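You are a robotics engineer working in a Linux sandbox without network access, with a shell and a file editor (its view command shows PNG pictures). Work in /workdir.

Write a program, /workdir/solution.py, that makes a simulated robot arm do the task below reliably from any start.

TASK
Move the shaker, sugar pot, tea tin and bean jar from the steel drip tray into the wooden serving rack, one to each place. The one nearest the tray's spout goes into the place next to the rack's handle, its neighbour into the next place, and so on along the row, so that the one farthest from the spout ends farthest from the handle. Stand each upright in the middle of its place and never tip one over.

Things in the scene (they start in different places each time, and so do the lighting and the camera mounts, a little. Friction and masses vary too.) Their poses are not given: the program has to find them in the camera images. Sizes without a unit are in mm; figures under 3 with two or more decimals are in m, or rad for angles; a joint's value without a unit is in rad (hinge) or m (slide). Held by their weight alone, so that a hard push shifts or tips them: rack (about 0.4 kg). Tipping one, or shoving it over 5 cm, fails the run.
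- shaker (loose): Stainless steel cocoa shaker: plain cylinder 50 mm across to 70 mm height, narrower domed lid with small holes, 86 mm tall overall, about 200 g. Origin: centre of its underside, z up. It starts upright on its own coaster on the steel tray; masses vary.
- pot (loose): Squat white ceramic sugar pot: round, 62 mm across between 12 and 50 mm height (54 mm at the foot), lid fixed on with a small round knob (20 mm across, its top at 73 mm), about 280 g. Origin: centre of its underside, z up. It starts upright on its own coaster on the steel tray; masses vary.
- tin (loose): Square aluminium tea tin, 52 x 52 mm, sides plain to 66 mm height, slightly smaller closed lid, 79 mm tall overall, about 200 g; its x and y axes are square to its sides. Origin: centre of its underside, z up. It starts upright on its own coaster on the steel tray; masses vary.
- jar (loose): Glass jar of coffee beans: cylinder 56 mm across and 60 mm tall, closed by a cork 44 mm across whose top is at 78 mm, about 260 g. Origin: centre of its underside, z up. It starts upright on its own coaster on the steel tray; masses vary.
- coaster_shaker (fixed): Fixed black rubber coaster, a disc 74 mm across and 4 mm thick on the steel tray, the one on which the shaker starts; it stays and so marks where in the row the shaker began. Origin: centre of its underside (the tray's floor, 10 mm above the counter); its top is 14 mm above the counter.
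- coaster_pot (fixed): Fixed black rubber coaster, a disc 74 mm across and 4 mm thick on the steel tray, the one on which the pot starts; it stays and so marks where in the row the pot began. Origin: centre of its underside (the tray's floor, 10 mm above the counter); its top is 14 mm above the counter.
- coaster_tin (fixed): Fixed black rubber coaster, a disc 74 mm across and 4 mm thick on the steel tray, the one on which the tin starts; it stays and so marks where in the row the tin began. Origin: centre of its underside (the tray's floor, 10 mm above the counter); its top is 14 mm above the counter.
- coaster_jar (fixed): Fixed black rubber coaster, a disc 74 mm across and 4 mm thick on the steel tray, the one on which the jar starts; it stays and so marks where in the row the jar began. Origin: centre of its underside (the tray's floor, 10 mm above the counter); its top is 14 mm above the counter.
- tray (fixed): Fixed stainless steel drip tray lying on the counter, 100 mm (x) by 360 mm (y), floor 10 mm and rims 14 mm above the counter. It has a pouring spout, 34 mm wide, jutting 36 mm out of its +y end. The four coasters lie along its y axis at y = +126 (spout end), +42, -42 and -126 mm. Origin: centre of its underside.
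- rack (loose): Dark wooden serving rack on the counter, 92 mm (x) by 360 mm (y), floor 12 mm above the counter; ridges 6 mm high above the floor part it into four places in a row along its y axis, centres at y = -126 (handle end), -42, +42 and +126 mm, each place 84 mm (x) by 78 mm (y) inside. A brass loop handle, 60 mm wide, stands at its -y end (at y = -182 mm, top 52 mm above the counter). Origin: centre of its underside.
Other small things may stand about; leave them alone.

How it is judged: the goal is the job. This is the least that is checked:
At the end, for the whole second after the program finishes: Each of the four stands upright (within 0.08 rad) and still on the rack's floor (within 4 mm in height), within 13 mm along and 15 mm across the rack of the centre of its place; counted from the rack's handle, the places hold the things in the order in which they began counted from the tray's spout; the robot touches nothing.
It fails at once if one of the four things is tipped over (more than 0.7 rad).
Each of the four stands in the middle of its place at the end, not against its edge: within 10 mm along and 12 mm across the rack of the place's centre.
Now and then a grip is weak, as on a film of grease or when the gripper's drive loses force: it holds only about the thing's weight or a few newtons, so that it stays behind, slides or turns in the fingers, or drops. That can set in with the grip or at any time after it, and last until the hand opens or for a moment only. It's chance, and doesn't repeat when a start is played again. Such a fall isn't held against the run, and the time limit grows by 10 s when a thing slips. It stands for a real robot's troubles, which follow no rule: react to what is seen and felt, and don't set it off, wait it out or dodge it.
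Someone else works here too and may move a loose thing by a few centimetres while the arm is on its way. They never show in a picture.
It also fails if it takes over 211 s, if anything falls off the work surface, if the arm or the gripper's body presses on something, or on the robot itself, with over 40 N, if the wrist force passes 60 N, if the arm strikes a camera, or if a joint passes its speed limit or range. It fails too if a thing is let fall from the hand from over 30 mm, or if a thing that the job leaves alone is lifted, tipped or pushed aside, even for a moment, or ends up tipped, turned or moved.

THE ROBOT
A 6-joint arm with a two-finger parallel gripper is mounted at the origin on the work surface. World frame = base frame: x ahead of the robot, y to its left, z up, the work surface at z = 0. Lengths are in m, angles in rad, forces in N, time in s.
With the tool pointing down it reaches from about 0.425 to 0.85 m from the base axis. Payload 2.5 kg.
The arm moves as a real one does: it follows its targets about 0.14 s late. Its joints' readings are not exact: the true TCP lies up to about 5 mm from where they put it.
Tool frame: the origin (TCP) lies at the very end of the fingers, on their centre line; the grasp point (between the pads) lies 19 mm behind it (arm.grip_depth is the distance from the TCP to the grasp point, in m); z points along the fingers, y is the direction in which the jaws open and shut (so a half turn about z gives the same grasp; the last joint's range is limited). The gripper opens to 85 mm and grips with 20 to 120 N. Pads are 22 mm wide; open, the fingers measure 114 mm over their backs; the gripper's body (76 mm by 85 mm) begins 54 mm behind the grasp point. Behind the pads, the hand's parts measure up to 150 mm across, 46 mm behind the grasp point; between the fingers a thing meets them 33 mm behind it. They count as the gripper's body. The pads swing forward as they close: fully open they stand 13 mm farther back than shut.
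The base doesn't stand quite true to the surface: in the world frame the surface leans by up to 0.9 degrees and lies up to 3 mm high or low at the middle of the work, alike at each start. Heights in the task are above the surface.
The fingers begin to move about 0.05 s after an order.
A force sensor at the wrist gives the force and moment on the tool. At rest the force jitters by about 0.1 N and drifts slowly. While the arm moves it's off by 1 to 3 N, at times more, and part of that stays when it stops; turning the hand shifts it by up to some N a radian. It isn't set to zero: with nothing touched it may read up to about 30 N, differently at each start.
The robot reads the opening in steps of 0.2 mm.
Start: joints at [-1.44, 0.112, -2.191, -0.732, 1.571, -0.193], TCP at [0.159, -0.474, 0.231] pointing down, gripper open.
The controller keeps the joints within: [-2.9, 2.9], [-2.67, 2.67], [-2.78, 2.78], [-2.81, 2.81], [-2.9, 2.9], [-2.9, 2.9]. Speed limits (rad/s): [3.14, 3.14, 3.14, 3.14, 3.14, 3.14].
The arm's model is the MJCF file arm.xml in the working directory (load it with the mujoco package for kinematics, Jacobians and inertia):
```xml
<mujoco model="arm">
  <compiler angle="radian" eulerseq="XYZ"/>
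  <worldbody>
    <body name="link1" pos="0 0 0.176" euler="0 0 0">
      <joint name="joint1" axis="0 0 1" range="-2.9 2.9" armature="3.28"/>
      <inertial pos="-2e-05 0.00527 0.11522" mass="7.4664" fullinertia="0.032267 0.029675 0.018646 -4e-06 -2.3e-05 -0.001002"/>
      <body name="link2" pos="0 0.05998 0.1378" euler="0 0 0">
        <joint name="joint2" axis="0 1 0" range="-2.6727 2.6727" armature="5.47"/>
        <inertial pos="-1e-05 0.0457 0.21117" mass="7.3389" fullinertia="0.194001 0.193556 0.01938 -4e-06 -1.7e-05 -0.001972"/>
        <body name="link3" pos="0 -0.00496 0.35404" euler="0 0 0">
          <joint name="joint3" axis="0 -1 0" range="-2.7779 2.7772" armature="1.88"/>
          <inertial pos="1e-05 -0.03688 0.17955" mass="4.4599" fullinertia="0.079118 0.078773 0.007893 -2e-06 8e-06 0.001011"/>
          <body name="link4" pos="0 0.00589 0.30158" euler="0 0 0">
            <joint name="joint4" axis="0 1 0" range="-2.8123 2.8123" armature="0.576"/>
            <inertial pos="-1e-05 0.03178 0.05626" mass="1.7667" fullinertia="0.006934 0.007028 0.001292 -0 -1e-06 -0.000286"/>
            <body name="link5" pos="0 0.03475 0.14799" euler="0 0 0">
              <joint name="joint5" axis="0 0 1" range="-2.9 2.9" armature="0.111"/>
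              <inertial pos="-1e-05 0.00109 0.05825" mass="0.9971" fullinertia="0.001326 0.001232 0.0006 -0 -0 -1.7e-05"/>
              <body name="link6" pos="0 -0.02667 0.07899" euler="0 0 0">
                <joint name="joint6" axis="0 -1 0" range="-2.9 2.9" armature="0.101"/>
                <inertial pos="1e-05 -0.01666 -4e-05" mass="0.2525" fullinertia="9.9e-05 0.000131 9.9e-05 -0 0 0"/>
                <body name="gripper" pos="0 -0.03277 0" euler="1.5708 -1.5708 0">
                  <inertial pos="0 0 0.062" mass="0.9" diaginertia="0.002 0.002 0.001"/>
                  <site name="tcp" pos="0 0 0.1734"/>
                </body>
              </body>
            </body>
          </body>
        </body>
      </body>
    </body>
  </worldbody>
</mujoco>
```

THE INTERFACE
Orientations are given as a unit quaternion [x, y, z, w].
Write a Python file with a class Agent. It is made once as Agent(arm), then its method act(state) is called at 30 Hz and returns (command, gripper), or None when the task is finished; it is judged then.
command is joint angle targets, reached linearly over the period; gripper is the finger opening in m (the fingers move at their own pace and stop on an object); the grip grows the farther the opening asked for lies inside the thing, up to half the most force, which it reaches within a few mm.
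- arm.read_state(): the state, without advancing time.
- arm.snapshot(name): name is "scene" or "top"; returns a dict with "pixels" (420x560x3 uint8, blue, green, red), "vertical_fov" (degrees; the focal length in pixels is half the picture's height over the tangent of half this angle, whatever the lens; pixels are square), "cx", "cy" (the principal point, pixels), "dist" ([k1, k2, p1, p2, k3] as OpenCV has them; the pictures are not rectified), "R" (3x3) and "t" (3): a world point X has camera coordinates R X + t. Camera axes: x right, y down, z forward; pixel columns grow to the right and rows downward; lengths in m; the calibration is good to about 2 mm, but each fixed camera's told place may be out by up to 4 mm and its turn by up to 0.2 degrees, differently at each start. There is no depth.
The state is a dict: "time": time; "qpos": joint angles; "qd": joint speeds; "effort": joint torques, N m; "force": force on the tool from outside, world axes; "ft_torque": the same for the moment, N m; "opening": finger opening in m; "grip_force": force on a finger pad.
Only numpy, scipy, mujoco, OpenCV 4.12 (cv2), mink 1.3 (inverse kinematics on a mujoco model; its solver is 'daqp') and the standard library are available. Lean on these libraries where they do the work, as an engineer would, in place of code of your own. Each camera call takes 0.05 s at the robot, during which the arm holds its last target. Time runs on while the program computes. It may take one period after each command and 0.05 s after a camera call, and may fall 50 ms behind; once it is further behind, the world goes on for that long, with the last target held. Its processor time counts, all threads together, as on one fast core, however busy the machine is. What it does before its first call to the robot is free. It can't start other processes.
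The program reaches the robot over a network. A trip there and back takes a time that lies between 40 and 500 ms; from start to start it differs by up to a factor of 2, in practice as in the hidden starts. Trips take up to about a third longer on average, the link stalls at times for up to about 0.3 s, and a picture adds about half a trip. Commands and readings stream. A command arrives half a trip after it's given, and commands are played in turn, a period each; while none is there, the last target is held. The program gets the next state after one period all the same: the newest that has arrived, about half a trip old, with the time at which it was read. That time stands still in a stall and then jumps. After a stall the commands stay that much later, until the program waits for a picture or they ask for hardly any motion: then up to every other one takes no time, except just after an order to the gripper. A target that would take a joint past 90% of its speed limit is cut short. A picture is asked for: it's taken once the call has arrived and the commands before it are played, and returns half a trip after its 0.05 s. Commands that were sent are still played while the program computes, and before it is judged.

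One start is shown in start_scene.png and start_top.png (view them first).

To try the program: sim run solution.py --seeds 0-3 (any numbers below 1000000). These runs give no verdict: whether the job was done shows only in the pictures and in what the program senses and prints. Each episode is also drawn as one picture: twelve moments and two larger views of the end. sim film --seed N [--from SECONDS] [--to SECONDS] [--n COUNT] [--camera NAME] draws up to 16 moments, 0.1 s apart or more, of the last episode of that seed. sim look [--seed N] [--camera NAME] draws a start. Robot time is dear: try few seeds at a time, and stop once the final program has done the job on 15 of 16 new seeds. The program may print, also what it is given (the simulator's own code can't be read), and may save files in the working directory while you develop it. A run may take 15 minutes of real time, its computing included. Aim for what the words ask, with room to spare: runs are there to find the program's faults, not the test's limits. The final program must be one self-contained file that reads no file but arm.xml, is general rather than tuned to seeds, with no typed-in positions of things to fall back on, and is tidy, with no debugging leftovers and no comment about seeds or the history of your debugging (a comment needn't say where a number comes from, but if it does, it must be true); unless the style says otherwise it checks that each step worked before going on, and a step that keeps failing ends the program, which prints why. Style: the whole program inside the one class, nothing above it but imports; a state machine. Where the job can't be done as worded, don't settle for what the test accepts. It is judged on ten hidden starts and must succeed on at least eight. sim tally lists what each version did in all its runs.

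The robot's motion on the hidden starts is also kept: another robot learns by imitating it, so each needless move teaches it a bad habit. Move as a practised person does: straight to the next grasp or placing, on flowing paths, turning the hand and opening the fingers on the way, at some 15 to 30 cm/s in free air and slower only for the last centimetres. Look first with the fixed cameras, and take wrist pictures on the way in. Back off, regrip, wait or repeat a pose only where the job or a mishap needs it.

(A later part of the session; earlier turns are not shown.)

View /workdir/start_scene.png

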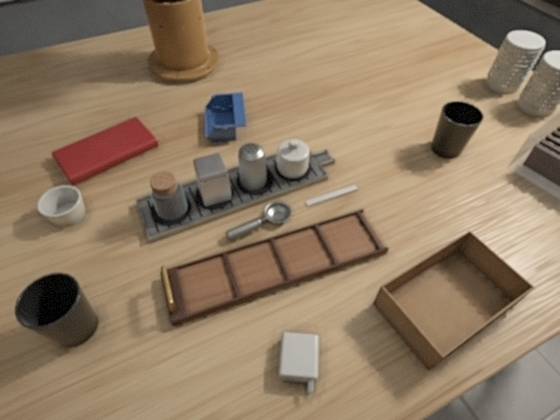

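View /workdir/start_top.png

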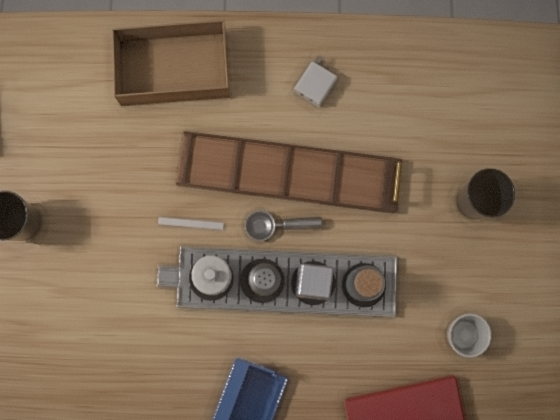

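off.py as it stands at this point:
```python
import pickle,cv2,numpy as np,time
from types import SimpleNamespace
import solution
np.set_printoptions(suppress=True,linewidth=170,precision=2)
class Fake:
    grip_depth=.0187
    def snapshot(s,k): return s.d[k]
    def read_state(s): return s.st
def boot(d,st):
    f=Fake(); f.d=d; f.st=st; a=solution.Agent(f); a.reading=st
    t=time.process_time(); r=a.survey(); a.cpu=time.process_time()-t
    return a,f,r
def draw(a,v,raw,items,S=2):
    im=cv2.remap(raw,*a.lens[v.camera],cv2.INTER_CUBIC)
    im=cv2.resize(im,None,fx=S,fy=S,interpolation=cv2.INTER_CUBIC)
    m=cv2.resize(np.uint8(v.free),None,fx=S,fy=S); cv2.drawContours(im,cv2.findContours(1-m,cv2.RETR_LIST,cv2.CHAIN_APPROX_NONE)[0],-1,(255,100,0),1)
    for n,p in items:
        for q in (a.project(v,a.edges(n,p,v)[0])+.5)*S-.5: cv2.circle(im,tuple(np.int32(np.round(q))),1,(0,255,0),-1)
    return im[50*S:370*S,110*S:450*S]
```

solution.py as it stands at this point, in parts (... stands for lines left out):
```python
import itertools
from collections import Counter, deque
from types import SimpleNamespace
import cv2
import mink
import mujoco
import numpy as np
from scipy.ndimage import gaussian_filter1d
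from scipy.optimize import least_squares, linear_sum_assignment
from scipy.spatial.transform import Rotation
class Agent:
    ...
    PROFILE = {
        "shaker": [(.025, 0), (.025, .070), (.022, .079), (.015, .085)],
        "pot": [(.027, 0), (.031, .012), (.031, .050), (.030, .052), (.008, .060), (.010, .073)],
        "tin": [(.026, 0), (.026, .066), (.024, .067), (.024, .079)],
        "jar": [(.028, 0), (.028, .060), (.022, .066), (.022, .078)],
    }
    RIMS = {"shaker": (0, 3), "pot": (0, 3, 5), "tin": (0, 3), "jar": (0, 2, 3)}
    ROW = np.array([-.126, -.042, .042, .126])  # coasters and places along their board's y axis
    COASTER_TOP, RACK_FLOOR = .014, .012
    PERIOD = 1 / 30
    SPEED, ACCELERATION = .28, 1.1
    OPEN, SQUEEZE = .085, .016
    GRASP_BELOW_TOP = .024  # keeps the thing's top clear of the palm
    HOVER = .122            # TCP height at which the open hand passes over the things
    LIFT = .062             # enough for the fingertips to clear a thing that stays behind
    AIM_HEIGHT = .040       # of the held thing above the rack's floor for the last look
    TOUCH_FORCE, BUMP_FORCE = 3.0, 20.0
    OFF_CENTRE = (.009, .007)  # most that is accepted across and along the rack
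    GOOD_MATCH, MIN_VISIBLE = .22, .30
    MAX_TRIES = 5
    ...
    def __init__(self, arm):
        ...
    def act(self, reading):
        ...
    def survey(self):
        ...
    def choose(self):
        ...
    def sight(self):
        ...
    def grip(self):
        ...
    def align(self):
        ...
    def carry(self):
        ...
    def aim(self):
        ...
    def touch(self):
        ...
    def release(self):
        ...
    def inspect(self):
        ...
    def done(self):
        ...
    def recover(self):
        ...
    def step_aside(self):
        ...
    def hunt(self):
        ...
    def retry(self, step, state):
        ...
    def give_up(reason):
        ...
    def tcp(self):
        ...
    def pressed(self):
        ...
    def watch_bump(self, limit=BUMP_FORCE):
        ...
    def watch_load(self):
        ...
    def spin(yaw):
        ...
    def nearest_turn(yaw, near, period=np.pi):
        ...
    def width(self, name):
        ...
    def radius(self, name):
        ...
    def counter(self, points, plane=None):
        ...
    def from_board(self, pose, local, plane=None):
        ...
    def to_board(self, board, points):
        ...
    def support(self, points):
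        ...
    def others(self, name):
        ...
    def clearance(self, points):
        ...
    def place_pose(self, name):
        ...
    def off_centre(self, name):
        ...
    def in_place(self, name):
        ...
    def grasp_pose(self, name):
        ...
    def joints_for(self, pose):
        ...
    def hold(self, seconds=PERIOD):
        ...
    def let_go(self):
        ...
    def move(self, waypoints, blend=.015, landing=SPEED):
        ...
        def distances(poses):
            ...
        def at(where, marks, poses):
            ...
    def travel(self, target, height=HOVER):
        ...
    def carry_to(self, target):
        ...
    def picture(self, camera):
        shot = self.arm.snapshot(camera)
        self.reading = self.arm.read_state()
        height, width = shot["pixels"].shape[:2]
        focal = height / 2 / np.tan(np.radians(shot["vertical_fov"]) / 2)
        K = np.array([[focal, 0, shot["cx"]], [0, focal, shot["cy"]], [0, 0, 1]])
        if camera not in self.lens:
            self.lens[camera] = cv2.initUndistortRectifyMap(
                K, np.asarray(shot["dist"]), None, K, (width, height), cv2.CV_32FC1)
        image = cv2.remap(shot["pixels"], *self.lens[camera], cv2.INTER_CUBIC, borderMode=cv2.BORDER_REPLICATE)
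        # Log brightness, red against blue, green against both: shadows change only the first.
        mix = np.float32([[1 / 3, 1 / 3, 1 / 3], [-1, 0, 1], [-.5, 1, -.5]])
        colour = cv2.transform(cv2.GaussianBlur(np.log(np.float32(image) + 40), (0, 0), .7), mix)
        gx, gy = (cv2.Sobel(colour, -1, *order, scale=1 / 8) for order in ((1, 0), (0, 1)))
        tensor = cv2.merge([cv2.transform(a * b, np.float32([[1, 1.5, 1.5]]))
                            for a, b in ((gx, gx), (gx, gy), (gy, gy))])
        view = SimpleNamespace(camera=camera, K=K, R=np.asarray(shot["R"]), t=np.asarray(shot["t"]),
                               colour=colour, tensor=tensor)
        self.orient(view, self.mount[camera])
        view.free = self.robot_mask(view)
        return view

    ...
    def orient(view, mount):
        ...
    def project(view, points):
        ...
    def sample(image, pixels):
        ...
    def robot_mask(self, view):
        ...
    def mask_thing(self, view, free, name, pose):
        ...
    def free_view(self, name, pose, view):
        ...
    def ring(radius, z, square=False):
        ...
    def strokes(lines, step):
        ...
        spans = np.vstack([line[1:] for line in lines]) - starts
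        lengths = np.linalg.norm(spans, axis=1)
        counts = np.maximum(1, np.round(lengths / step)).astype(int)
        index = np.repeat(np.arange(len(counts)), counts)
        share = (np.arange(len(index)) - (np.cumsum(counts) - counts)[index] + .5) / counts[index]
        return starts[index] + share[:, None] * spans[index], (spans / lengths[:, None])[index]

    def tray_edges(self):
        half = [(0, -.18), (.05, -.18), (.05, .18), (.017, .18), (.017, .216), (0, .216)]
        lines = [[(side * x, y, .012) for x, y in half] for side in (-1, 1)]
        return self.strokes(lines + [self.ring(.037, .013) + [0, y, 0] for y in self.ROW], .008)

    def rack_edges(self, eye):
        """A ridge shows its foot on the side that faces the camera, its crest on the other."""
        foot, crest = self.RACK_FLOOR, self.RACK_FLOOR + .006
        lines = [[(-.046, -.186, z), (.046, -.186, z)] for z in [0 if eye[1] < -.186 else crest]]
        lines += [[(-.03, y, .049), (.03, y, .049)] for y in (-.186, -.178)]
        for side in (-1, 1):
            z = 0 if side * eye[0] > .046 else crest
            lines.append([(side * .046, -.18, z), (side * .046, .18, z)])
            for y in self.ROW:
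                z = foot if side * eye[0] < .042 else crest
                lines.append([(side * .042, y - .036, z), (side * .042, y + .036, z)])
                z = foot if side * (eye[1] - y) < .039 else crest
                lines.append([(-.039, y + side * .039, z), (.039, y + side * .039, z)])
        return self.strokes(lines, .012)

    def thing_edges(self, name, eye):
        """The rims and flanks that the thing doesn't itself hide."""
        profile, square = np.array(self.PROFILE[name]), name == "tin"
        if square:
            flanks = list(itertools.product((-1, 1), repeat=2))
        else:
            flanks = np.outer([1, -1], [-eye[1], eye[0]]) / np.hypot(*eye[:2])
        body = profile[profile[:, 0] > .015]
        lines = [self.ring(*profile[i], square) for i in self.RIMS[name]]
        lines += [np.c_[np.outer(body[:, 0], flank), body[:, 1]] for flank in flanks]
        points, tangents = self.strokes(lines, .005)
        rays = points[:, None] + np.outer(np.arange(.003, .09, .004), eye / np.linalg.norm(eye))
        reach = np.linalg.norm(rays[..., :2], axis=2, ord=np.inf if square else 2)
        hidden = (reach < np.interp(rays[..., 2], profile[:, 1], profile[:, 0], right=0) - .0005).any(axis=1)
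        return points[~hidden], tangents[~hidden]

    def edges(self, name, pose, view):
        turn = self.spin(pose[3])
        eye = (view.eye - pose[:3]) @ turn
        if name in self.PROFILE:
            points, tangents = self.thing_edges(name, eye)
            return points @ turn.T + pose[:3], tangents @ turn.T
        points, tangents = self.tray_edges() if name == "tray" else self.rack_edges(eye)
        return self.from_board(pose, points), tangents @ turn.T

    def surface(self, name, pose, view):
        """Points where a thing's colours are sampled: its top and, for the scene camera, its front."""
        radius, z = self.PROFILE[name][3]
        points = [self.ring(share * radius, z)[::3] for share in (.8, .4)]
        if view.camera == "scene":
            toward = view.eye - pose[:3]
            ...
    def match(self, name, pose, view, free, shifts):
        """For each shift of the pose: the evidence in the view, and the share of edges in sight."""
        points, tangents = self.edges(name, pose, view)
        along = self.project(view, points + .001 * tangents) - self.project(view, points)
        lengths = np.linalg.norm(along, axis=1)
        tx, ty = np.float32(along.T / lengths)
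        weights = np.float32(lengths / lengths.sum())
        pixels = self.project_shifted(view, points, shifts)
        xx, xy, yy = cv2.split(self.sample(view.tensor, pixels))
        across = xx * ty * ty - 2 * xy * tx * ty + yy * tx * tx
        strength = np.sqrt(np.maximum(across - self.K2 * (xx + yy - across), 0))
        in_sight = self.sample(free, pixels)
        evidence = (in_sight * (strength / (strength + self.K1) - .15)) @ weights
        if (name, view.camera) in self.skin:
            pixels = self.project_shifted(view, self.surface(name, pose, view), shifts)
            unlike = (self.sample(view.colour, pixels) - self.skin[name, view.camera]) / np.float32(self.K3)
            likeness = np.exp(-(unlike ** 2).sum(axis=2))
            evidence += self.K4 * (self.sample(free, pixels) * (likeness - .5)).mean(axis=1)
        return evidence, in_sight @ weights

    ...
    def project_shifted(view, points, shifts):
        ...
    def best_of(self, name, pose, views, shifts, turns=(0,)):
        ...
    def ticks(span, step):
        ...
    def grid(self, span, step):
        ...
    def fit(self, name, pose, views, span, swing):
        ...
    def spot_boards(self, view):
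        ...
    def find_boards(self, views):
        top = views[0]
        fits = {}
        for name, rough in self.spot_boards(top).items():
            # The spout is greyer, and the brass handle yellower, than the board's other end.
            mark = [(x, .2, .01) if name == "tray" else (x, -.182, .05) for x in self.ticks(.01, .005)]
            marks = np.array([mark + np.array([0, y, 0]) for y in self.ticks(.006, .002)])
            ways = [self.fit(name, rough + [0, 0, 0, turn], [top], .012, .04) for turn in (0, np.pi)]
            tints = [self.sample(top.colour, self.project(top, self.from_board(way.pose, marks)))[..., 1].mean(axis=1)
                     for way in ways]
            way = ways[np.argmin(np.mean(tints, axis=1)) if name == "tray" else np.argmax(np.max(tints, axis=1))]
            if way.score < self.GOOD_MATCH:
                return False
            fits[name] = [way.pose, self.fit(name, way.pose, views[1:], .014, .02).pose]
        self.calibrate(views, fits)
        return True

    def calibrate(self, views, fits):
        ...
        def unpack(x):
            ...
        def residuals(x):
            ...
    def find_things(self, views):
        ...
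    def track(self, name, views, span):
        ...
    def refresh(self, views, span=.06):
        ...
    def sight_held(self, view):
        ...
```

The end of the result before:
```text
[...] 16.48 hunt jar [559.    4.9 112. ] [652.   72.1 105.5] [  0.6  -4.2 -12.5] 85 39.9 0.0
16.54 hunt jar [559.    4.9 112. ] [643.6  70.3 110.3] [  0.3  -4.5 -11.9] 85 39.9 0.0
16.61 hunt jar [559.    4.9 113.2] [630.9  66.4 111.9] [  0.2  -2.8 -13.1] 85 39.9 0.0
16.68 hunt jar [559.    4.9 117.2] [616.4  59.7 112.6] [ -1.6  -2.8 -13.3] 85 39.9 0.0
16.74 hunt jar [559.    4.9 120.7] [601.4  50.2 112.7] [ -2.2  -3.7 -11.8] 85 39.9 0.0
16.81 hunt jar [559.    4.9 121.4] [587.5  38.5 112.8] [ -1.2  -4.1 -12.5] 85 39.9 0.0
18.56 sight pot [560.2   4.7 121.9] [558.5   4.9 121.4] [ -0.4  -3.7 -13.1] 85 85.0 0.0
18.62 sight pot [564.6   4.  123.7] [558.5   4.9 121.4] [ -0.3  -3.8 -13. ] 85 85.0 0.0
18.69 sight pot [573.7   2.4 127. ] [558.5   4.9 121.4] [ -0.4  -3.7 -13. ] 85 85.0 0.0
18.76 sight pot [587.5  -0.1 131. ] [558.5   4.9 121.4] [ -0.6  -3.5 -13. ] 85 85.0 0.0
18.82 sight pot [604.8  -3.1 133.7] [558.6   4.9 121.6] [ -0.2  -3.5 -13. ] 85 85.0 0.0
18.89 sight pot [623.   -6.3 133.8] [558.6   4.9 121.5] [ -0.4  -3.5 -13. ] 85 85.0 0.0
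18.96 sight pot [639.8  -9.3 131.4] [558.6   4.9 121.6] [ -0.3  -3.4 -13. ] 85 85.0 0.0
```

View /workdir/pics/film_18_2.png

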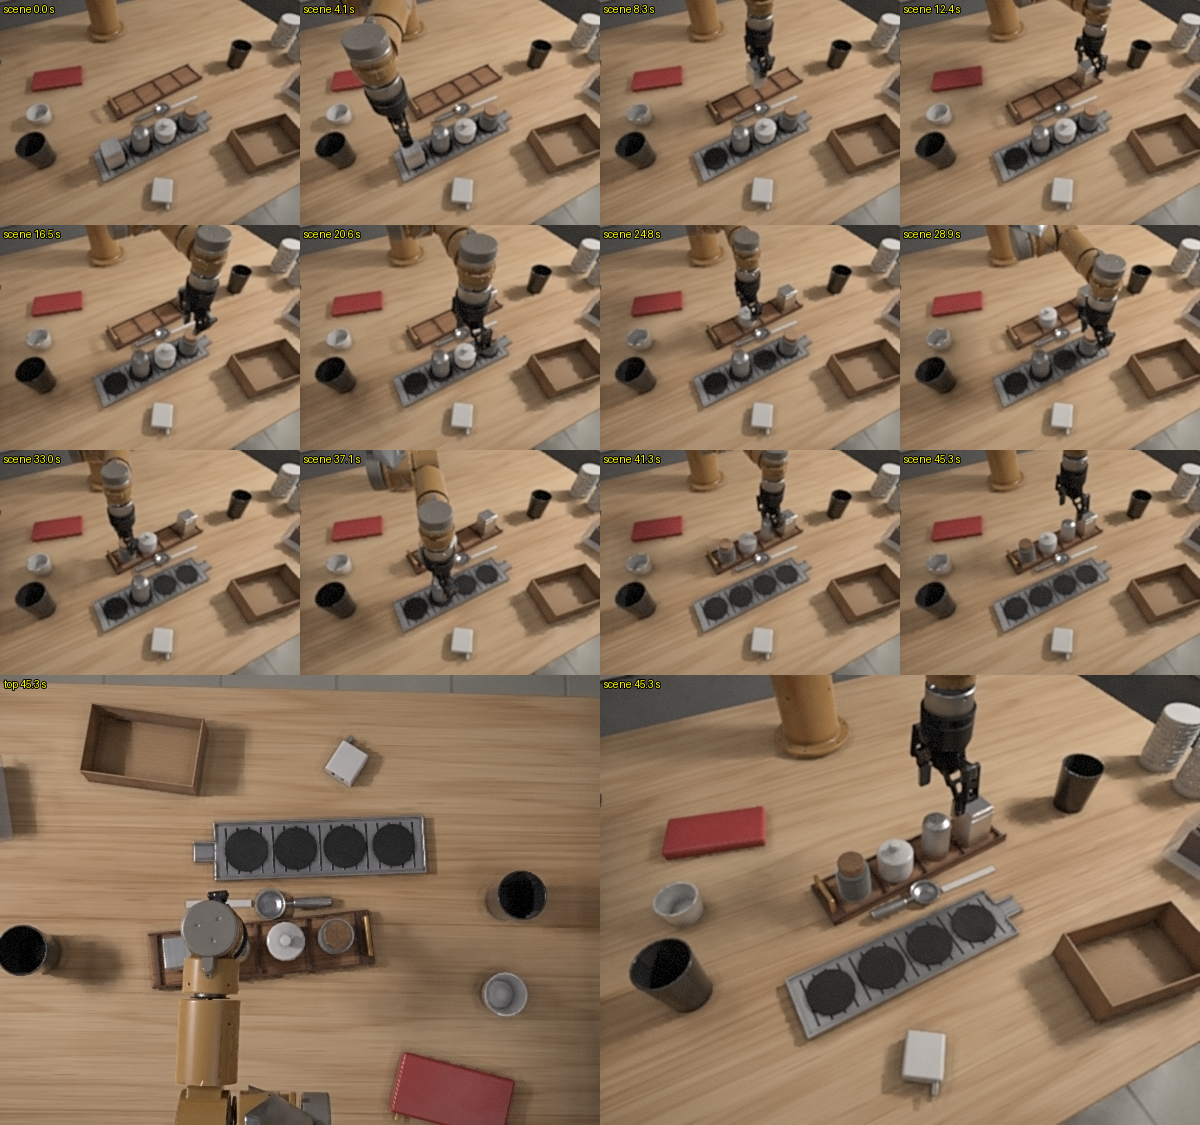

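```bash
cd /workdir; cat > t6.py <<'E'
from off import *
import io,contextlib,glob
D=[pickle.load(open(f'data/cap{i}.pkl','rb')) for i in range(12)]
def run(show=False):
  R=[]
  for d in D:
    f=Fake(); f.d=d; f.st=d['state']; a=solution.Agent(f); V=[a.picture('top'),a.picture('scene')]
    cal=a.calibrate; S={}
    def c(v,fits): S.update(fits); S['s']=[a.fit('rack',fits['rack'][i],[V[i]],.001,0).score for i in (0,1)]; cal(v,fits)
    a.calibrate=c; a.find_boards(V)
    dd=(S['rack'][1]-S['rack'][0]-S['tray'][1]+S['tray'][0])*1e3
    R.append([a.pose['rack'][0]<.56,dd[0],dd[1],dd[3],a.plane[1]*1e3,a.plane[2]*1e3,*S['s']])
    if show: print(np.array(R[-1]))
  R=np.array(R)
  for k in (0,1): print('   ',R[R[:,0]==k].mean(0)[1:],R[R[:,0]==k].std(0)[1:6])
if __name__=='__main__':
  run(True)
  R=pickle.load(open('data/run_20903.pkl','rb')); P=R['pics']
  a,f,r=boot({'top':P[0]['shot'],'scene':P[1]['shot']},P[0]['st'])
  ims=[]
  for c in ('top','scene'):
    v=a.picture(c); p=a.fit('rack',a.pose['rack'],[v],.008,.02).pose; print((p-a.pose['rack'])*1e3)
    y,x=np.meshgrid(np.arange(-200,200,.25)/1e3,np.arange(-65,65,.25)/1e3)
    im=a.sample(cv2.remap(f.d[c]['pixels'],*a.lens[c],cv2.INTER_CUBIC),a.project(v,a.from_board(a.pose['rack'],np.dstack([x,y,x*0+.018]))))
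    for X in (-46,-42,42,46): im[(X+65)*4,::6]=(0,255,0)
    for Y in (-180,-165,-87,-81,-3,3,81,87,165,180): im[::6,(Y+200)*4]=(0,255,0)
    ims.append(im)
  cv2.imwrite('pics/z.png',np.vstack(ims))
E
export OMP_NUM_THREADS=1 OPENBLAS_NUM_THREADS=1; python t6.py
```

View /workdir/pics/z.png

```text
[ 1.    7.5  -4.    0.   30.26  2.52  0.58  0.58]
[  0.     0.5    0.5  -15.38   0.49   0.29   0.68   0.64]
[ 1.    7.5  -1.5   0.   27.87  1.09  0.62  0.69]
[  1.     4.5   -8.5  -10.26  25.83   0.69   0.59   0.68]
[ 1.    6.5  -6.    5.13 31.41 -2.5   0.62  0.68]
[  0.     0.5    3.   -15.38   2.37   2.74   0.67   0.67]
[  1.     5.5    0.   -15.38  16.86   4.89   0.66   0.65]
[  0.    -1.    -3.5  -15.38  -2.52   2.16   0.56   0.64]
[  1.     7.    -0.5  -10.26  21.43   2.96   0.65   0.66]
[ 1.    4.5   2.5  10.26 10.62  4.54  0.62  0.66]
[ 0.    0.    1.5  -0.    0.93  2.73  0.69  0.68]
[  0.    -0.5    2.   -20.51   5.36   5.68   0.66   0.64]
    [ -0.1    0.7  -13.33   1.33   2.72   0.65   0.65] [0.58 2.25 6.96 2.57 1.73]
    [ 6.14 -2.57 -2.93 23.47  2.03  0.62  0.66] [1.22 3.52 8.61 7.04 2.35]
From the spout: tin, jar, pot, shaker
[-0.5  1.   0.   0. ]
[2.   0.5  0.   5.13]
```

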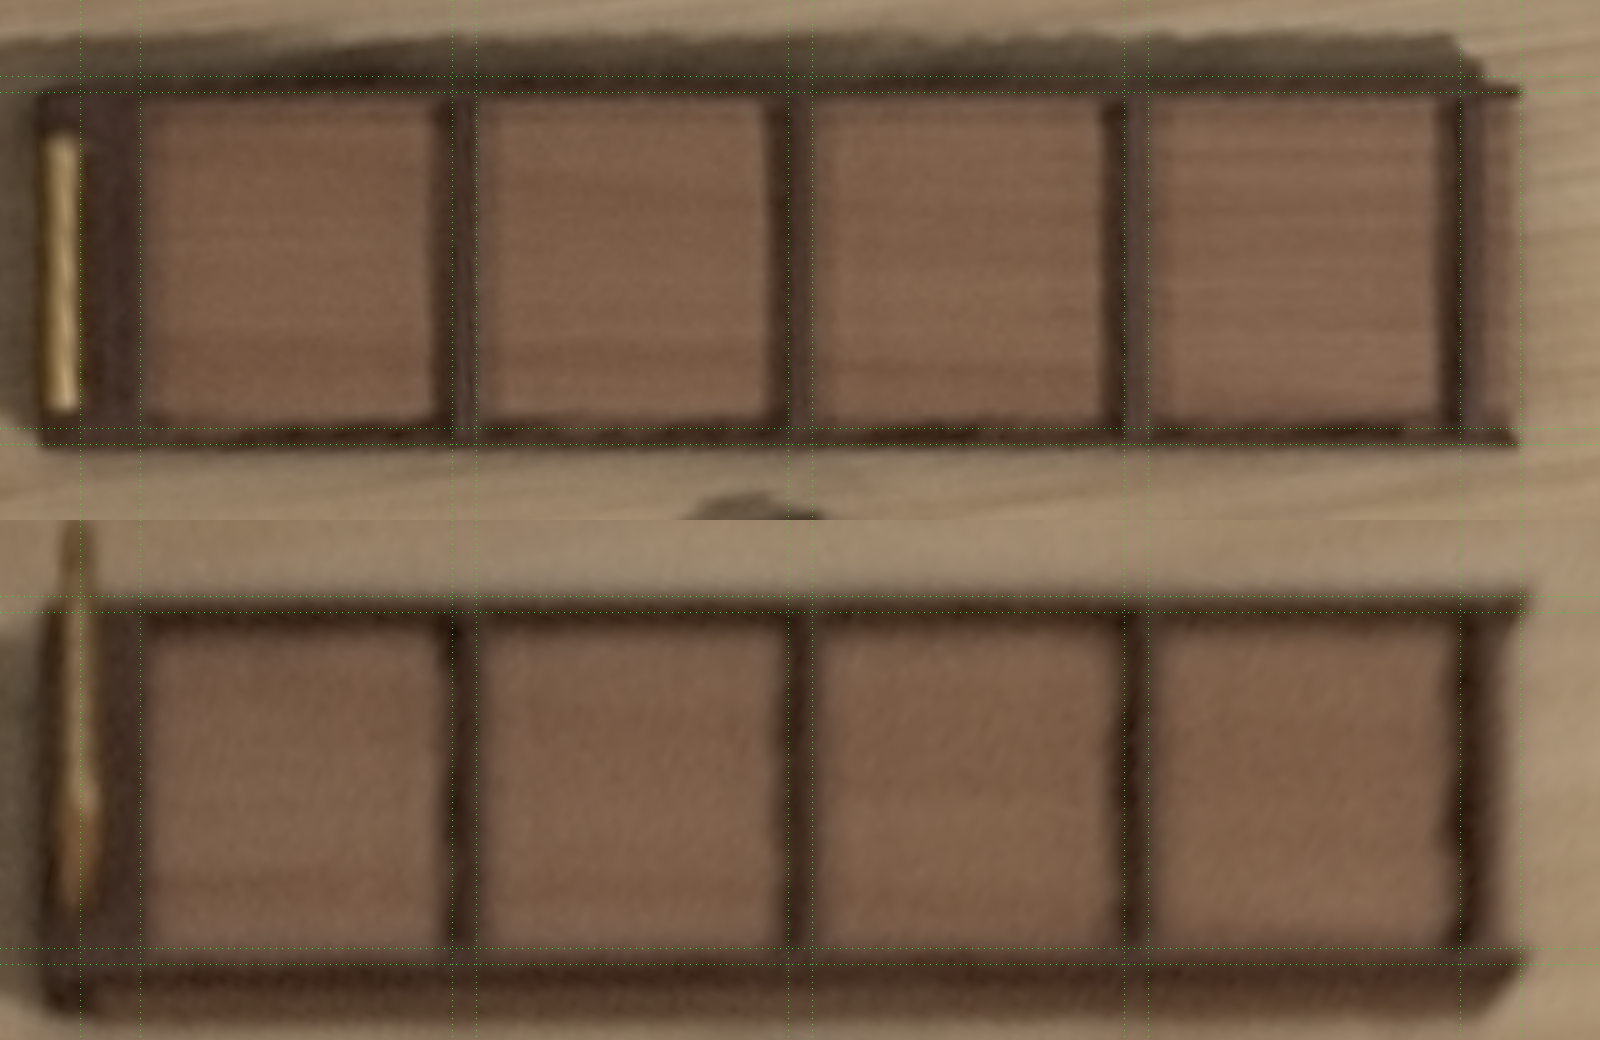

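```bash
cd /workdir; cat > t7.py <<'E'
from off import *
R=pickle.load(open('data/run_20903.pkl','rb')); P=R['pics']
a,f,r=boot({'top':P[0]['shot'],'scene':P[1]['shot']},P[0]['st'])
print(a.mount, a.plane)
P0={n:p.copy() for n,p in a.pose.items()}
for c in ('top','scene'):
    v=a.picture(c); print(c,{n:((a.fit(n,P0[n],[v],.008,.02).pose-P0[n])*1e3) for n in P0})
for p in P[2:]:
    f.d={p['cam']:p['shot']}; f.st=p['st']; a.bias=p['bias']; a.pose=p['pose']; v=a.picture(p['cam'])
    r=a.fit('rack',a.pose['rack'],[v],.008,.02); print(p['cam'],p['state'],p['thing'],(a.pose['rack']-P0['rack'])*1e3,(r.pose-P0['rack'])*1e3,round(r.in_sight,2))
im=draw(a,v,p['shot']['pixels'],[(n,q) for n,q in R['pose'].items() if n!='tray'],4)
cv2.imwrite('pics/z.png',im[:800])
E
export OMP_NUM_THREADS=1 OPENBLAS_NUM_THREADS=1; python t7.py; python -c "
import cv2
im=cv2.imread('pics/film_18_5.png');cv2.imwrite('pics/z2.png',cv2.resize(im[780:1080,100:480],None,fx=4,fy=4,interpolation=cv2.INTER_CUBIC))"
```

View /workdir/pics/z.png

View /workdir/pics/z2.png

```text
From the spout: tin, jar, pot, shaker
{'top': array([ 0., -0., -0., -0., -0.,  0.]), 'scene': array([-0.,  0.,  0., -0., -0., -0.])} [ 0.    0.03 -0.  ]
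top {'rack': array([-0.5,  1. ,  0. ,  0. ]), 'tray': array([0.5, 1. , 0. , 0. ]), 'tin': array([-1.5 , -0.5 ,  0.  , 26.67]), 'jar': array([-0.5, -1. ,  0. ,  0. ]), 'pot': array([-1. ,  0.5,  0. ,  0. ]), 'shaker': array([ 0., -2.,  0.,  0.])}
scene {'rack': array([2.  , 0.5 , 0.  , 5.13]), 'tray': array([-1.5 ,  2.  ,  0.  , 20.51]), 'tin': array([ 1.5, -1. ,  0. ,  0. ]), 'jar': array([0., 1., 0., 0.]), 'pot': array([1. , 1.5, 0. , 0. ]), 'shaker': array([0. , 0.5, 0. , 0. ])}
scene sight shaker [0. 0. 0. 0.] [ -1.     0.     0.   -20.51] 0.58
scene align shaker [ -1.     0.     0.   -20.51] [  1.     0.5    0.   -10.26] 0.57
scene aim shaker [ -1.     0.     0.   -20.51] [1.  0.5 0.  0. ] 0.99
scene sight tin [1.  0.5 0.  0. ] [1.5 0.5 0.  0. ] 0.94
scene aim tin [1.  0.5 0.  0. ] [ 1.5   0.5   0.   -5.13] 0.91
scene sight pot [1.  0.5 0.  0. ] [1.   0.5  0.   5.13] 0.49
scene hunt pot [1.  0.5 0.  0. ] [ 1.5  -1.    0.   -5.13] 0.48
top hunt pot [1.  0.5 0.  0. ] [ 1.   -4.5   0.   15.38] 0.36
scene sight pot [1.  0.5 0.  0. ] [1.   0.   0.   5.13] 0.46
scene hunt pot [1.  0.5 0.  0. ] [-0.5   0.5   0.   10.26] 0.48
top hunt pot [1.  0.5 0.  0. ] [-2.5  -4.5   0.   -5.13] 0.36
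scene sight pot [1.  0.5 0.  0. ] [3.  0.5 0.  0. ] 0.47
scene hunt pot [1.  0.5 0.  0. ] [2.5 1.  0.  0. ] 0.47
top hunt pot [1.  0.5 0.  0. ] [ 0.5  -5.    0.   15.38] 0.36
scene sight pot [1.  0.5 0.  0. ] [-1.    0.5   0.   15.38] 0.45
scene hunt pot [1.  0.5 0.  0. ] [ 2.   -0.5   0.   -5.13] 0.46
top hunt pot [1.  0.5 0.  0. ] [-1.   -4.5   0.    5.13] 0.35
scene sight pot [1.  0.5 0.  0. ] [ 1.5   0.    0.   -5.13] 0.45
scene aim pot [1.  0.5 0.  0. ] [2. 1. 0. 0.] 0.81
scene sight jar [1.  0.5 0.  0. ] [ 1.5   0.    0.   -5.13] 0.59
scene aim jar [1.  0.5 0.  0. ] [ 1.5   1.    0.   -5.13] 0.74
scene inspect None [1.  0.5 0.  0. ] [ 0.5  -3.5   0.   10.26] 0.68
```

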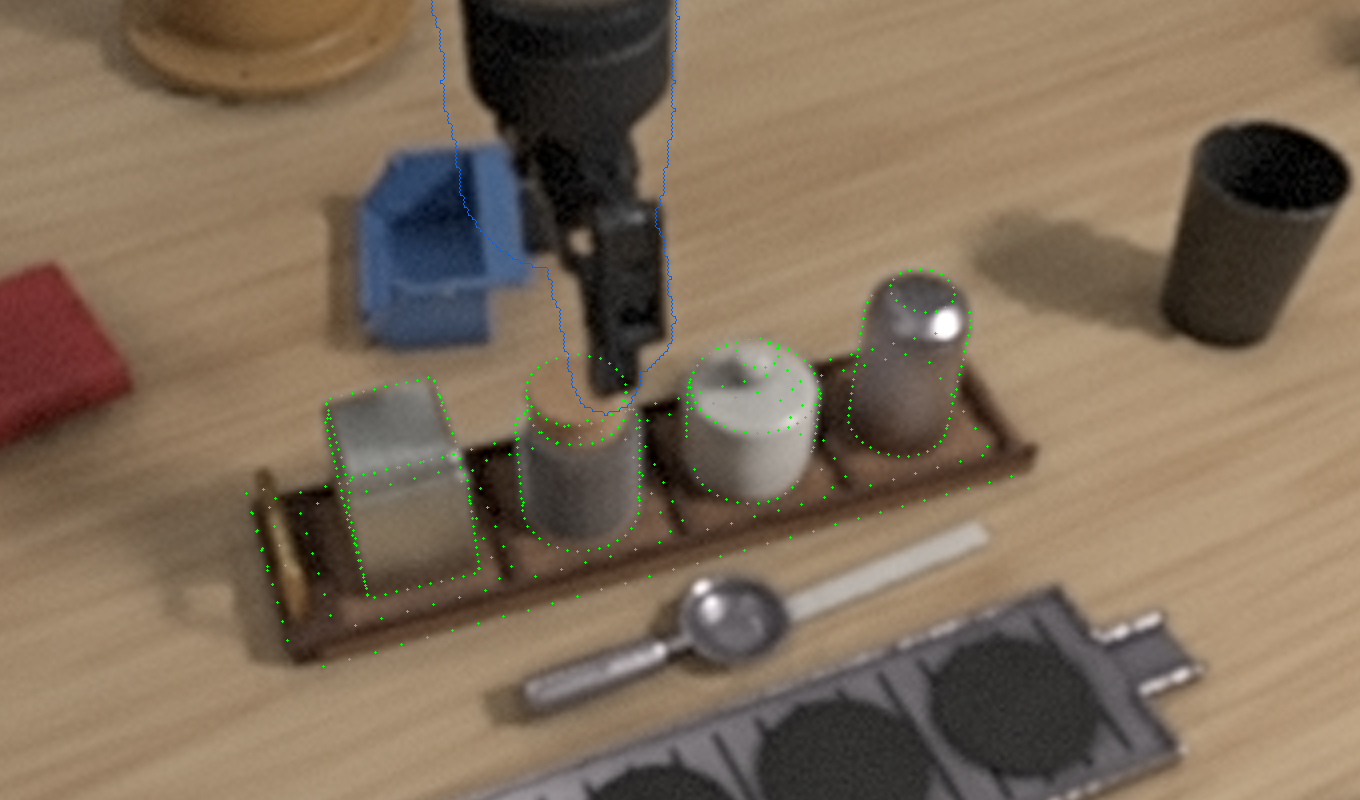

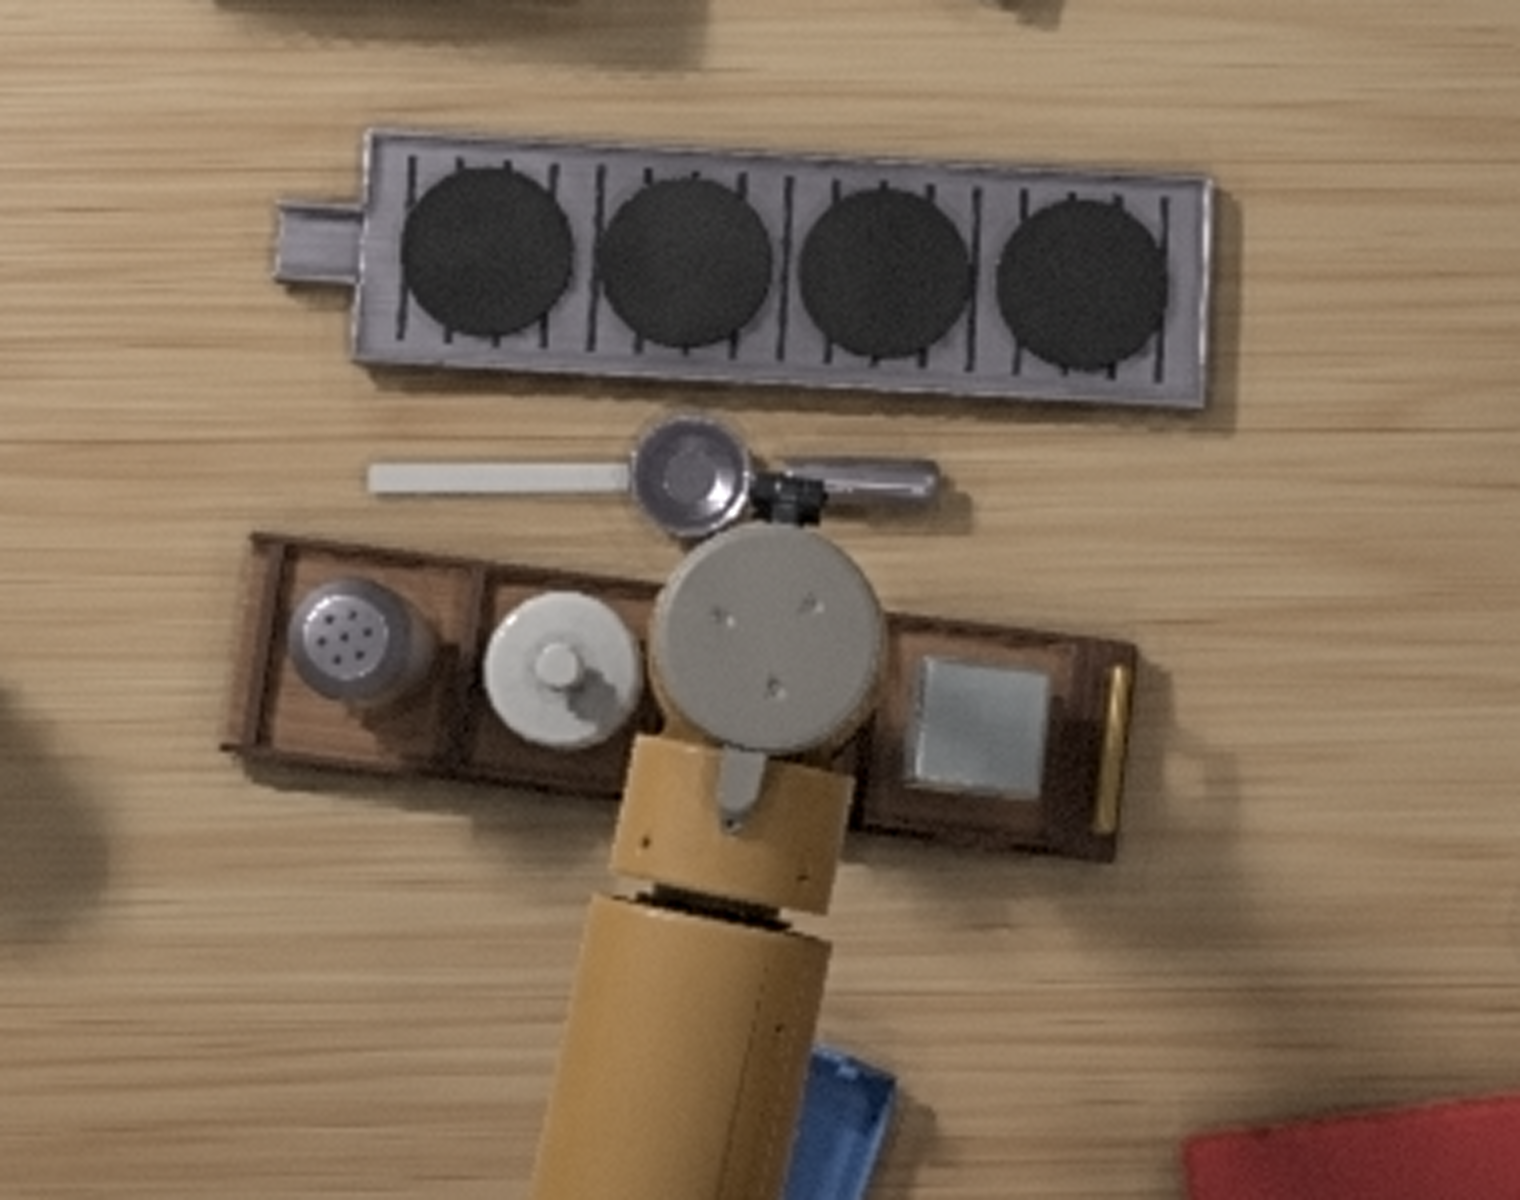

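```bash
cd /workdir; python - <<'E'
s=open('solution.py').read()
def rep(a,b):
    global s
    assert s.count(a)==1,(s.count(a),a); s=s.replace(a,b)
def between(a,b,new):
    global s
    i=s.index(a); j=s.index(b,i) if b else len(s); s=s[:i]+new+s[j:]
between('    def tray_edges','    def thing_edges','''    def tray_edges(self):
        """Like the rack's, these edges run with the darker or greyer side on their left."""
        half = [(.05, -.18), (.05, .18), (.017, .18), (.017, .216)]
        outline = [(x, y, self.TZ) for x, y in half + [(-x, y) for x, y in half[::-1]] + half[:1]]
        return self.strokes([outline] + [self.ring(.037, self.CZ) + [0, y, 0] for y in self.ROW], .008)

    def rack_edges(self, eye):
        """A ridge shows its foot on the side that faces the camera, its crest on the other."""
        foot, crest = self.RACK_FLOOR, self.RACK_FLOOR + .006
        z = 0 if eye[1] < -.186 else crest
        lines = [[(-.046, -.186, z), (.046, -.186, z)]]
        for side in (-1, 1):
            z = 0 if side * eye[0] > .046 else crest
            lines.append([(side * .046, -side * .18, z), (side * .046, side * .18, z)])
            lines.append([(-side * .03, side * .004 - .182, .049), (side * .03, side * .004 - .182, .049)])
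            for y in self.ROW:
                z = foot if side * eye[0] < .042 else crest
                lines.append([(side * .042, y + side * .036, z), (side * .042, y - side * .036, z)])
                z = foot if side * (eye[1] - y) < .039 else crest
                lines.append([(-side * .039, y + side * .039, z), (side * .039, y + side * .039, z)])
        return self.strokes(lines, .012)

''')
between("        xx, xy, yy = cv2.split","        if (name, view.camera) in self.skin",'''        if name in self.PROFILE:
            xx, xy, yy = cv2.split(self.sample(view.tensor, pixels))
            across = xx * ty * ty - 2 * xy * tx * ty + yy * tx * tx
            strength = np.sqrt(np.maximum(across - self.K2 * (xx + yy - across), 0))
            sharpness = strength / (strength + self.K1) - .15
        else:
            gx, gy = cv2.split(self.sample(view.slope, pixels))
            strength = gy * tx - gx * ty
            sharpness = strength / (np.abs(strength) + self.K5)
        in_sight = self.sample(free, pixels)
        evidence = (in_sight * sharpness) @ weights
''')
rep("                               colour=colour, tensor=tensor)","                               colour=colour, tensor=tensor, slope=slope)")
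rep("        view = SimpleNamespace(camera","        slope = cv2.merge([g[..., 0] + self.K6 * g[..., 1] for g in (gx, gy)])\n        view = SimpleNamespace(camera")
rep("    K1,K2","    K5,K6,TZ,CZ=.08,1,.012,.013\n    K1,K2")
open('solution.py','w').write(s)
E
cat > t8.py <<'E'
from off import *
import t6,io,contextlib,glob
A=solution.Agent
RS=[pickle.load(open(g,'rb')) for g in ('data/run_20903.pkl','data/run_106507.pkl','data/run_3520.pkl','data/run_42816.pkl')]
def runs():
  E=[];S=[]
  for R in RS:
    P=R['pics']
    with contextlib.redirect_stdout(io.StringIO()): a,f,r=boot({'top':P[0]['shot'],'scene':P[1]['shot']},P[0]['st'])
    L=[]
    for p in P[5:]:
        if p['cam']=='top': continue
        f.d={p['cam']:p['shot']}; f.st=p['st']; a.bias=p['bias']; a.pose=p['pose']; v=a.picture(p['cam'])
        r=a.fit('rack',a.pose['rack'],[v],.008,.03); L.append(r.pose)
        g=a.grid(.06,.003); g=g[np.linalg.norm(g,axis=1)>.012]; S.append((r.score,a.best_of('rack',r.pose,[v],g).score))
    E+=list((np.array(L)-np.median(L,0))*1e3)
  S=np.array(S);print('    track std',np.std(E,0),np.abs(E).max(0),'true min',S[:,0].min().round(2),'false max',S[:,1].max().round(2),'margin',(S[:,0]-S[:,1]).min().round(2))
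for K in [(.08,1,.012,.013),(.2,1,.012,.013),(.08,3,.012,.013),(.2,3,.012,.013),(.2,3,.010,.011),(.2,3,.007,.011),(.3,6,.010,.011)]:
    A.K5,A.K6,A.TZ,A.CZ=K; print(K); t6.run(); runs()
E
export OMP_NUM_THREADS=1 OPENBLAS_NUM_THREADS=1; sed -i 's/if way.score < self.GOOD_MATCH:/if way.score < .1:/' solution.py; python t8.py
```

```text
(0.08, 1, 0.012, 0.013)
    [-5.5   3.1  -3.08 23.33  2.55  0.44  0.48] [1.3  1.56 6.96 2.63 2.05]
    [ 1.14 -0.43  7.33  4.18 -1.1   0.4   0.5 ] [ 1.27  1.97 11.25  6.23  2.86]
    track std [0.42 1.18 0.   2.94] [ 1.    4.5   0.   10.26] true min 0.3 false max 0.38 margin 0.02
(0.2, 1, 0.012, 0.013)
    [-4.4   2.4   3.08 18.95  0.43  0.26  0.29] [ 1.66  2.03 11.96  5.8   4.21]
    [ 2.07 -0.5   8.06  7.6  -0.6   0.22  0.3 ] [2.21 1.98 8.61 8.8  2.49]
    track std [0.4  1.18 0.   2.85] [1.   4.5  0.   5.13] true min 0.17 false max 0.23 margin 0.01
(0.08, 3, 0.012, 0.013)
    [-3.4   1.5   3.08 13.96  1.16  0.44  0.44] [1.36 0.84 2.51 5.45 1.6 ]
    [ 2.64 -1.   10.99 10.07  0.58  0.37  0.38] [0.95 1.07 8.85 3.93 2.35]
    track std [1.42 0.65 0.   8.54] [ 4.    2.    0.   30.77] true min 0.23 false max 0.26 margin 0.05
(0.2, 3, 0.012, 0.013)
    [-3.    1.3   3.08 12.16  1.74  0.25  0.25] [1.52 1.03 5.23 6.74 1.82]
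    [ 2.79 -1.14 13.19 11.22 -0.19  0.2   0.21] [1.03 0.69 8.16 4.19 1.7 ]
    track std [1.1  0.56 0.   8.57] [ 3.    1.5   0.   25.64] true min 0.13 false max 0.14 margin 0.03
(0.2, 3, 0.01, 0.011)
    [-1.5   0.8   3.08  6.19  1.6   0.25  0.25] [1.52 1.03 5.23 6.62 2.16]
    [ 3.93 -1.57 10.99 15.63  0.48  0.2   0.21] [0.98 0.9  6.95 4.4  2.12]
    track std [1.15 0.57 0.   8.07] [ 3.    1.5   0.   25.64] true min 0.13 false max 0.14 margin 0.02
(0.2, 3, 0.007, 0.011)
    [-0.7   0.8   1.03  3.2   1.87  0.25  0.25] [1.36 1.03 2.05 5.65 2.2 ]
    [ 4.43 -1.71  6.59 17.14  1.93  0.2   0.21] [1.21 0.8  7.61 4.81 2.45]
    track std [1.16 0.56 0.   8.71] [ 3.    1.5   0.   25.64] true min 0.13 false max 0.14 margin 0.03
(0.3, 6, 0.01, 0.011)
    [-8.8   2.5  -2.05 34.39  2.43  0.23  0.21] [ 2.25  1.64  5.23 10.21  1.14]
    [-0.29  1.    4.4  -2.64  1.85  0.19  0.18] [ 4.06  0.89  4.27 12.    3.15]
    track std [1.21 0.46 0.   6.22] [ 3.5   1.5   0.   20.51] true min 0.1 false max 0.13 margin -0.01
```

```bash
cd /workdir; python - <<'E'
s=open('solution.py').read()
def rep(a,b):
    global s
    assert s.count(a)==1,(s.count(a),a); s=s.replace(a,b)
rep('''        lines = [[(-.046, -.186, z), (.046, -.186, z)]]
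''','''        rails, ridges = [], [[(-.046, -.186, z), (.046, -.186, z)]]
''')
rep("lines.append([(side * .046, -side","rails.append([(side * .046, -side")
rep("lines.append([(-side * .03,","ridges.append([(-side * .03,")
rep("lines.append([(side * .042,","rails.append([(side * .042,")
rep("lines.append([(-side * .039,","ridges.append([(-side * .039,")
rep("        return self.strokes(lines, .012)\n","        return map(np.vstack, zip(self.strokes(rails, .015), self.strokes(ridges, .008)))\n")
open('solution.py','w').write(s)
s=open('t8.py').read()
i=s.index('for K in'); s=s[:i]+'''for K in [(.04,1,.012,.013),(.04,2,.012,.013),(.08,1.5,.012,.013),(.08,2,.012,.013),(.08,2.5,.012,.013),(.04,3,.012,.013)]:
    A.K5,A.K6,A.TZ,A.CZ=K; print(K); t6.run(); runs()
'''
open('t8.py','w').write(s)
E
export OMP_NUM_THREADS=1 OPENBLAS_NUM_THREADS=1;  python t8.py
```

```text
(0.04, 1, 0.012, 0.013)
    [-5.2   2.3  -1.03 21.2   3.    0.54  0.59] [1.36 1.29 5.98 6.01 0.86]
    [ 0.71  0.   10.26  1.92 -0.26  0.51  0.61] [1.6  1.89 9.88 7.03 3.24]
    track std [0.6  0.75 0.   6.72] [ 2.    4.    0.   20.51] true min 0.38 false max 0.45 margin 0.03
(0.04, 2, 0.012, 0.013)
    [-3.6   1.8   1.03 14.7   2.32  0.58  0.59] [1.93 0.93 3.84 6.6  2.35]
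    [ 2.   -1.5  10.99  8.64  0.31  0.52  0.57] [1.41 1.31 7.96 5.29 3.42]
    track std [0.63 0.61 0.   7.6 ] [ 1.5   2.5   0.   20.51] true min 0.35 false max 0.4 margin 0.03
(0.08, 1.5, 0.012, 0.013)
    [-4.3   2.    1.03 17.7   1.77  0.42  0.45] [1.17 0.55 2.05 4.07 1.34]
    [ 2.   -0.43 10.99  7.28 -1.12  0.37  0.45] [1.87 1.57 9.66 7.15 1.96]
    track std [0.51 0.43 0.   5.62] [ 1.5   1.    0.   15.38] true min 0.27 false max 0.32 margin 0.04
(0.08, 2, 0.012, 0.013)
    [-3.1   1.4   4.1  12.44  1.49  0.43  0.45] [1.28 0.97 2.05 4.74 1.44]
    [ 2.57 -1.29 12.45 10.67 -1.05  0.37  0.43] [1.7  1.31 7.18 6.29 1.95]
    track std [0.47 0.59 0.   5.24] [ 1.5   2.5   0.   20.51] true min 0.25 false max 0.29 margin 0.02
(0.08, 2.5, 0.012, 0.013)
    [-2.6   1.6   5.13 11.31  0.33  0.44  0.44] [1.91 1.02 5.62 6.96 2.74]
    [ 2.71 -1.14 11.72 10.93 -0.22  0.38  0.4 ] [1.16 0.74 8.54 4.24 1.87]
    track std [0.76 0.4  0.   6.52] [ 2.    1.    0.   15.38] true min 0.23 false max 0.27 margin 0.04
(0.04, 3, 0.012, 0.013)
    [-3.1   1.3   3.08 12.14  2.48  0.59  0.58] [1.85 1.12 6.96 7.36 2.14]
    [ 2.71 -1.    6.59 10.03  0.96  0.52  0.52] [ 1.44  0.93 10.87  5.37  2.47]
    track std [1.27 0.68 0.   6.9 ] [ 3.5   2.    0.   25.64] true min 0.32 false max 0.35 margin 0.07
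```

```bash
cd /workdir; sed -i 's/K5,K6,TZ,CZ=.08,1,/K5,K6,TZ,CZ=.06,2,/' solution.py; cat > t9.py <<'E'
from off import *
import io,contextlib,glob
for g in ('data/run_20903.pkl','data/run_106507.pkl','data/run_3520.pkl','data/run_42816.pkl'):
    R=pickle.load(open(g,'rb')); P=R['pics']
    a,f,r=boot({'top':P[0]['shot'],'scene':P[1]['shot']},P[0]['st'])
    for p in P[2:]:
        if p['cam']=='top' or p['state'] in('hunt','align'): continue
        f.d={p['cam']:p['shot']}; f.st=p['st']; a.bias=p['bias']; a.pose=p['pose']; v=a.picture(p['cam'])
        r=a.fit('rack',a.pose['rack'],[v],.03,.1)
        g=a.grid(.06,.003); g=g[np.linalg.norm(g,axis=1)>.012]; x=a.best_of('rack',r.pose,[v],g)
        print(p['state'],p['thing'],(r.pose-a.pose['rack'])*1e3,round(r.score,2),round(r.in_sight,2),'false',(x.pose-r.pose)[:2]*1e3,round(x.score,2),round(x.in_sight,2))
E
export OMP_NUM_THREADS=1 OPENBLAS_NUM_THREADS=1;  python t9.py
```

```text
From the spout: tin, jar, pot, shaker
sight shaker [ 1.5  -2.25  0.    7.69] 0.59 0.55 false [ 3. 30.] 0.26 0.65
aim shaker [ 3.   -1.5   0.   30.77] 0.48 0.99 false [ -3. -21.] 0.29 1.0
sight tin [ 0.75 -1.5   0.   15.38] 0.48 0.94 false [ -3. -21.] 0.27 0.95
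aim tin [ 0.75 -2.25  0.   15.38] 0.45 0.92 false [ -3. -21.] 0.26 0.93
sight pot [ 0.75 -1.5   0.    7.69] 0.38 0.54 false [ -3. -21.] 0.33 0.42
sight pot [ 0.75 -1.5   0.   15.38] 0.39 0.51 false [ -3. -21.] 0.33 0.43
sight pot [ 0.75 -1.5   0.   15.38] 0.39 0.5 false [ -3. -21.] 0.33 0.41
sight pot [ 0.75 -1.5   0.   15.38] 0.4 0.49 false [ -3. -21.] 0.34 0.41
sight pot [ 0.75 -1.5   0.   15.38] 0.39 0.48 false [ -3. -21.] 0.34 0.41
aim pot [ 0.75 -1.5   0.    7.69] 0.42 0.83 false [ -3. -21.] 0.28 0.77
sight jar [ 0.75 -1.5   0.    7.69] 0.41 0.62 false [ -3. -18.] 0.29 0.58
aim jar [ 0.75 -1.5   0.    7.69] 0.39 0.76 false [ -3. -21.] 0.28 0.65
inspect None [ 1.5  -1.5   0.    7.69] 0.39 0.72 false [ -3. -21.] 0.33 0.55
From the spout: jar, tin, pot, shaker
sight shaker [0.   3.   0.   7.69] 0.48 1.0 false [ -3. -24.] 0.26 1.0
aim shaker [-0.75  3.75  0.    7.69] 0.45 0.99 false [ -3. -21.] 0.22 1.0
sight jar [0.   3.   0.   7.69] 0.45 0.95 false [ -3. -21.] 0.26 0.95
aim jar [0.   2.25 0.   7.69] 0.42 0.91 false [ -3. -21.] 0.25 0.87
sight pot [-0.75  3.    0.    0.  ] 0.43 0.9 false [  0. -21.] 0.26 0.83
aim pot [-0.75  4.5   0.    0.  ] 0.39 0.81 false [ -3. -24.] 0.21 0.75
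sight tin [0. 3. 0. 0.] 0.39 0.82 false [ -3. -21.] 0.27 0.72
sight tin [0. 3. 0. 0.] 0.39 0.82 false [ -3. -21.] 0.26 0.72
sight tin [-0.75  3.75  0.    0.  ] 0.39 0.82 false [  0. -21.] 0.26 0.73
sight tin [0. 3. 0. 0.] 0.38 0.82 false [ -3. -21.] 0.26 0.73
aim tin [ 0.    3.75  0.   -7.69] 0.34 0.74 false [ -3. -21.] 0.23 0.64
inspect None [0.   3.75 0.   0.  ] 0.32 0.71 false [ -3. -21.] 0.22 0.58
From the spout: jar, pot, shaker, tin
sight tin [-0.75 -3.    0.   15.38] 0.6 0.81 false [  6. -36.] 0.27 0.74
aim tin [ 15.75 -11.25   0.     7.69] 0.48 1.0 false [  3. -21.] 0.25 1.0
sight jar [-1.5  0.   0.   0. ] 0.48 0.85 false [  3. -21.] 0.23 0.88
sight pot [-3.    0.    0.   15.38] 0.46 0.56 false [  3. -21.] 0.27 0.6
aim pot [-2.25  0.    0.   15.38] 0.45 0.85 false [  3. -18.] 0.2 0.87
sight jar [-1.5   0.75  0.    7.69] 0.44 0.74 false [  3. -21.] 0.24 0.76
aim jar [-2.25  0.75  0.    7.69] 0.42 0.79 false [  3. -18.] 0.21 0.76
sight shaker [-1.5   0.    0.   15.38] 0.41 0.58 false [  3. -18.] 0.25 0.57
aim shaker [-2.25  0.75  0.    7.69] 0.36 0.73 false [  3. -21.] 0.22 0.67
inspect None [-2.25  0.75  0.    7.69] 0.4 0.65 false [  3. -18.] 0.24 0.58
From the spout: shaker, jar, pot, tin
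sight tin [-9.75 20.25  0.    7.69] 0.41 0.62 false [  0. -15.] 0.28 0.61
aim tin [3.   2.25 0.   7.69] 0.4 0.99 false [  0. -18.] 0.24 1.0
sight shaker [2.25 0.75 0.   0.  ] 0.4 0.93 false [  0. -18.] 0.27 0.92
aim shaker [ 2.25  0.    0.   -7.69] 0.41 0.92 false [  0. -18.] 0.25 0.92
sight pot [ 2.25 -0.75  0.    0.  ] 0.37 0.54 false [  0. -15.] 0.25 0.59
aim pot [3.   2.25 0.   0.  ] 0.34 0.86 false [ -3. -18.] 0.23 0.81
sight jar [ 3.    2.25  0.   -7.69] 0.33 0.74 false [  0. -18.] 0.25 0.7
aim jar [2.25 1.5  0.   0.  ] 0.34 0.79 false [  0. -18.] 0.23 0.72
inspect None [3.   2.25 0.   7.69] 0.29 0.75 false [ -3. -18.] 0.27 0.63
```

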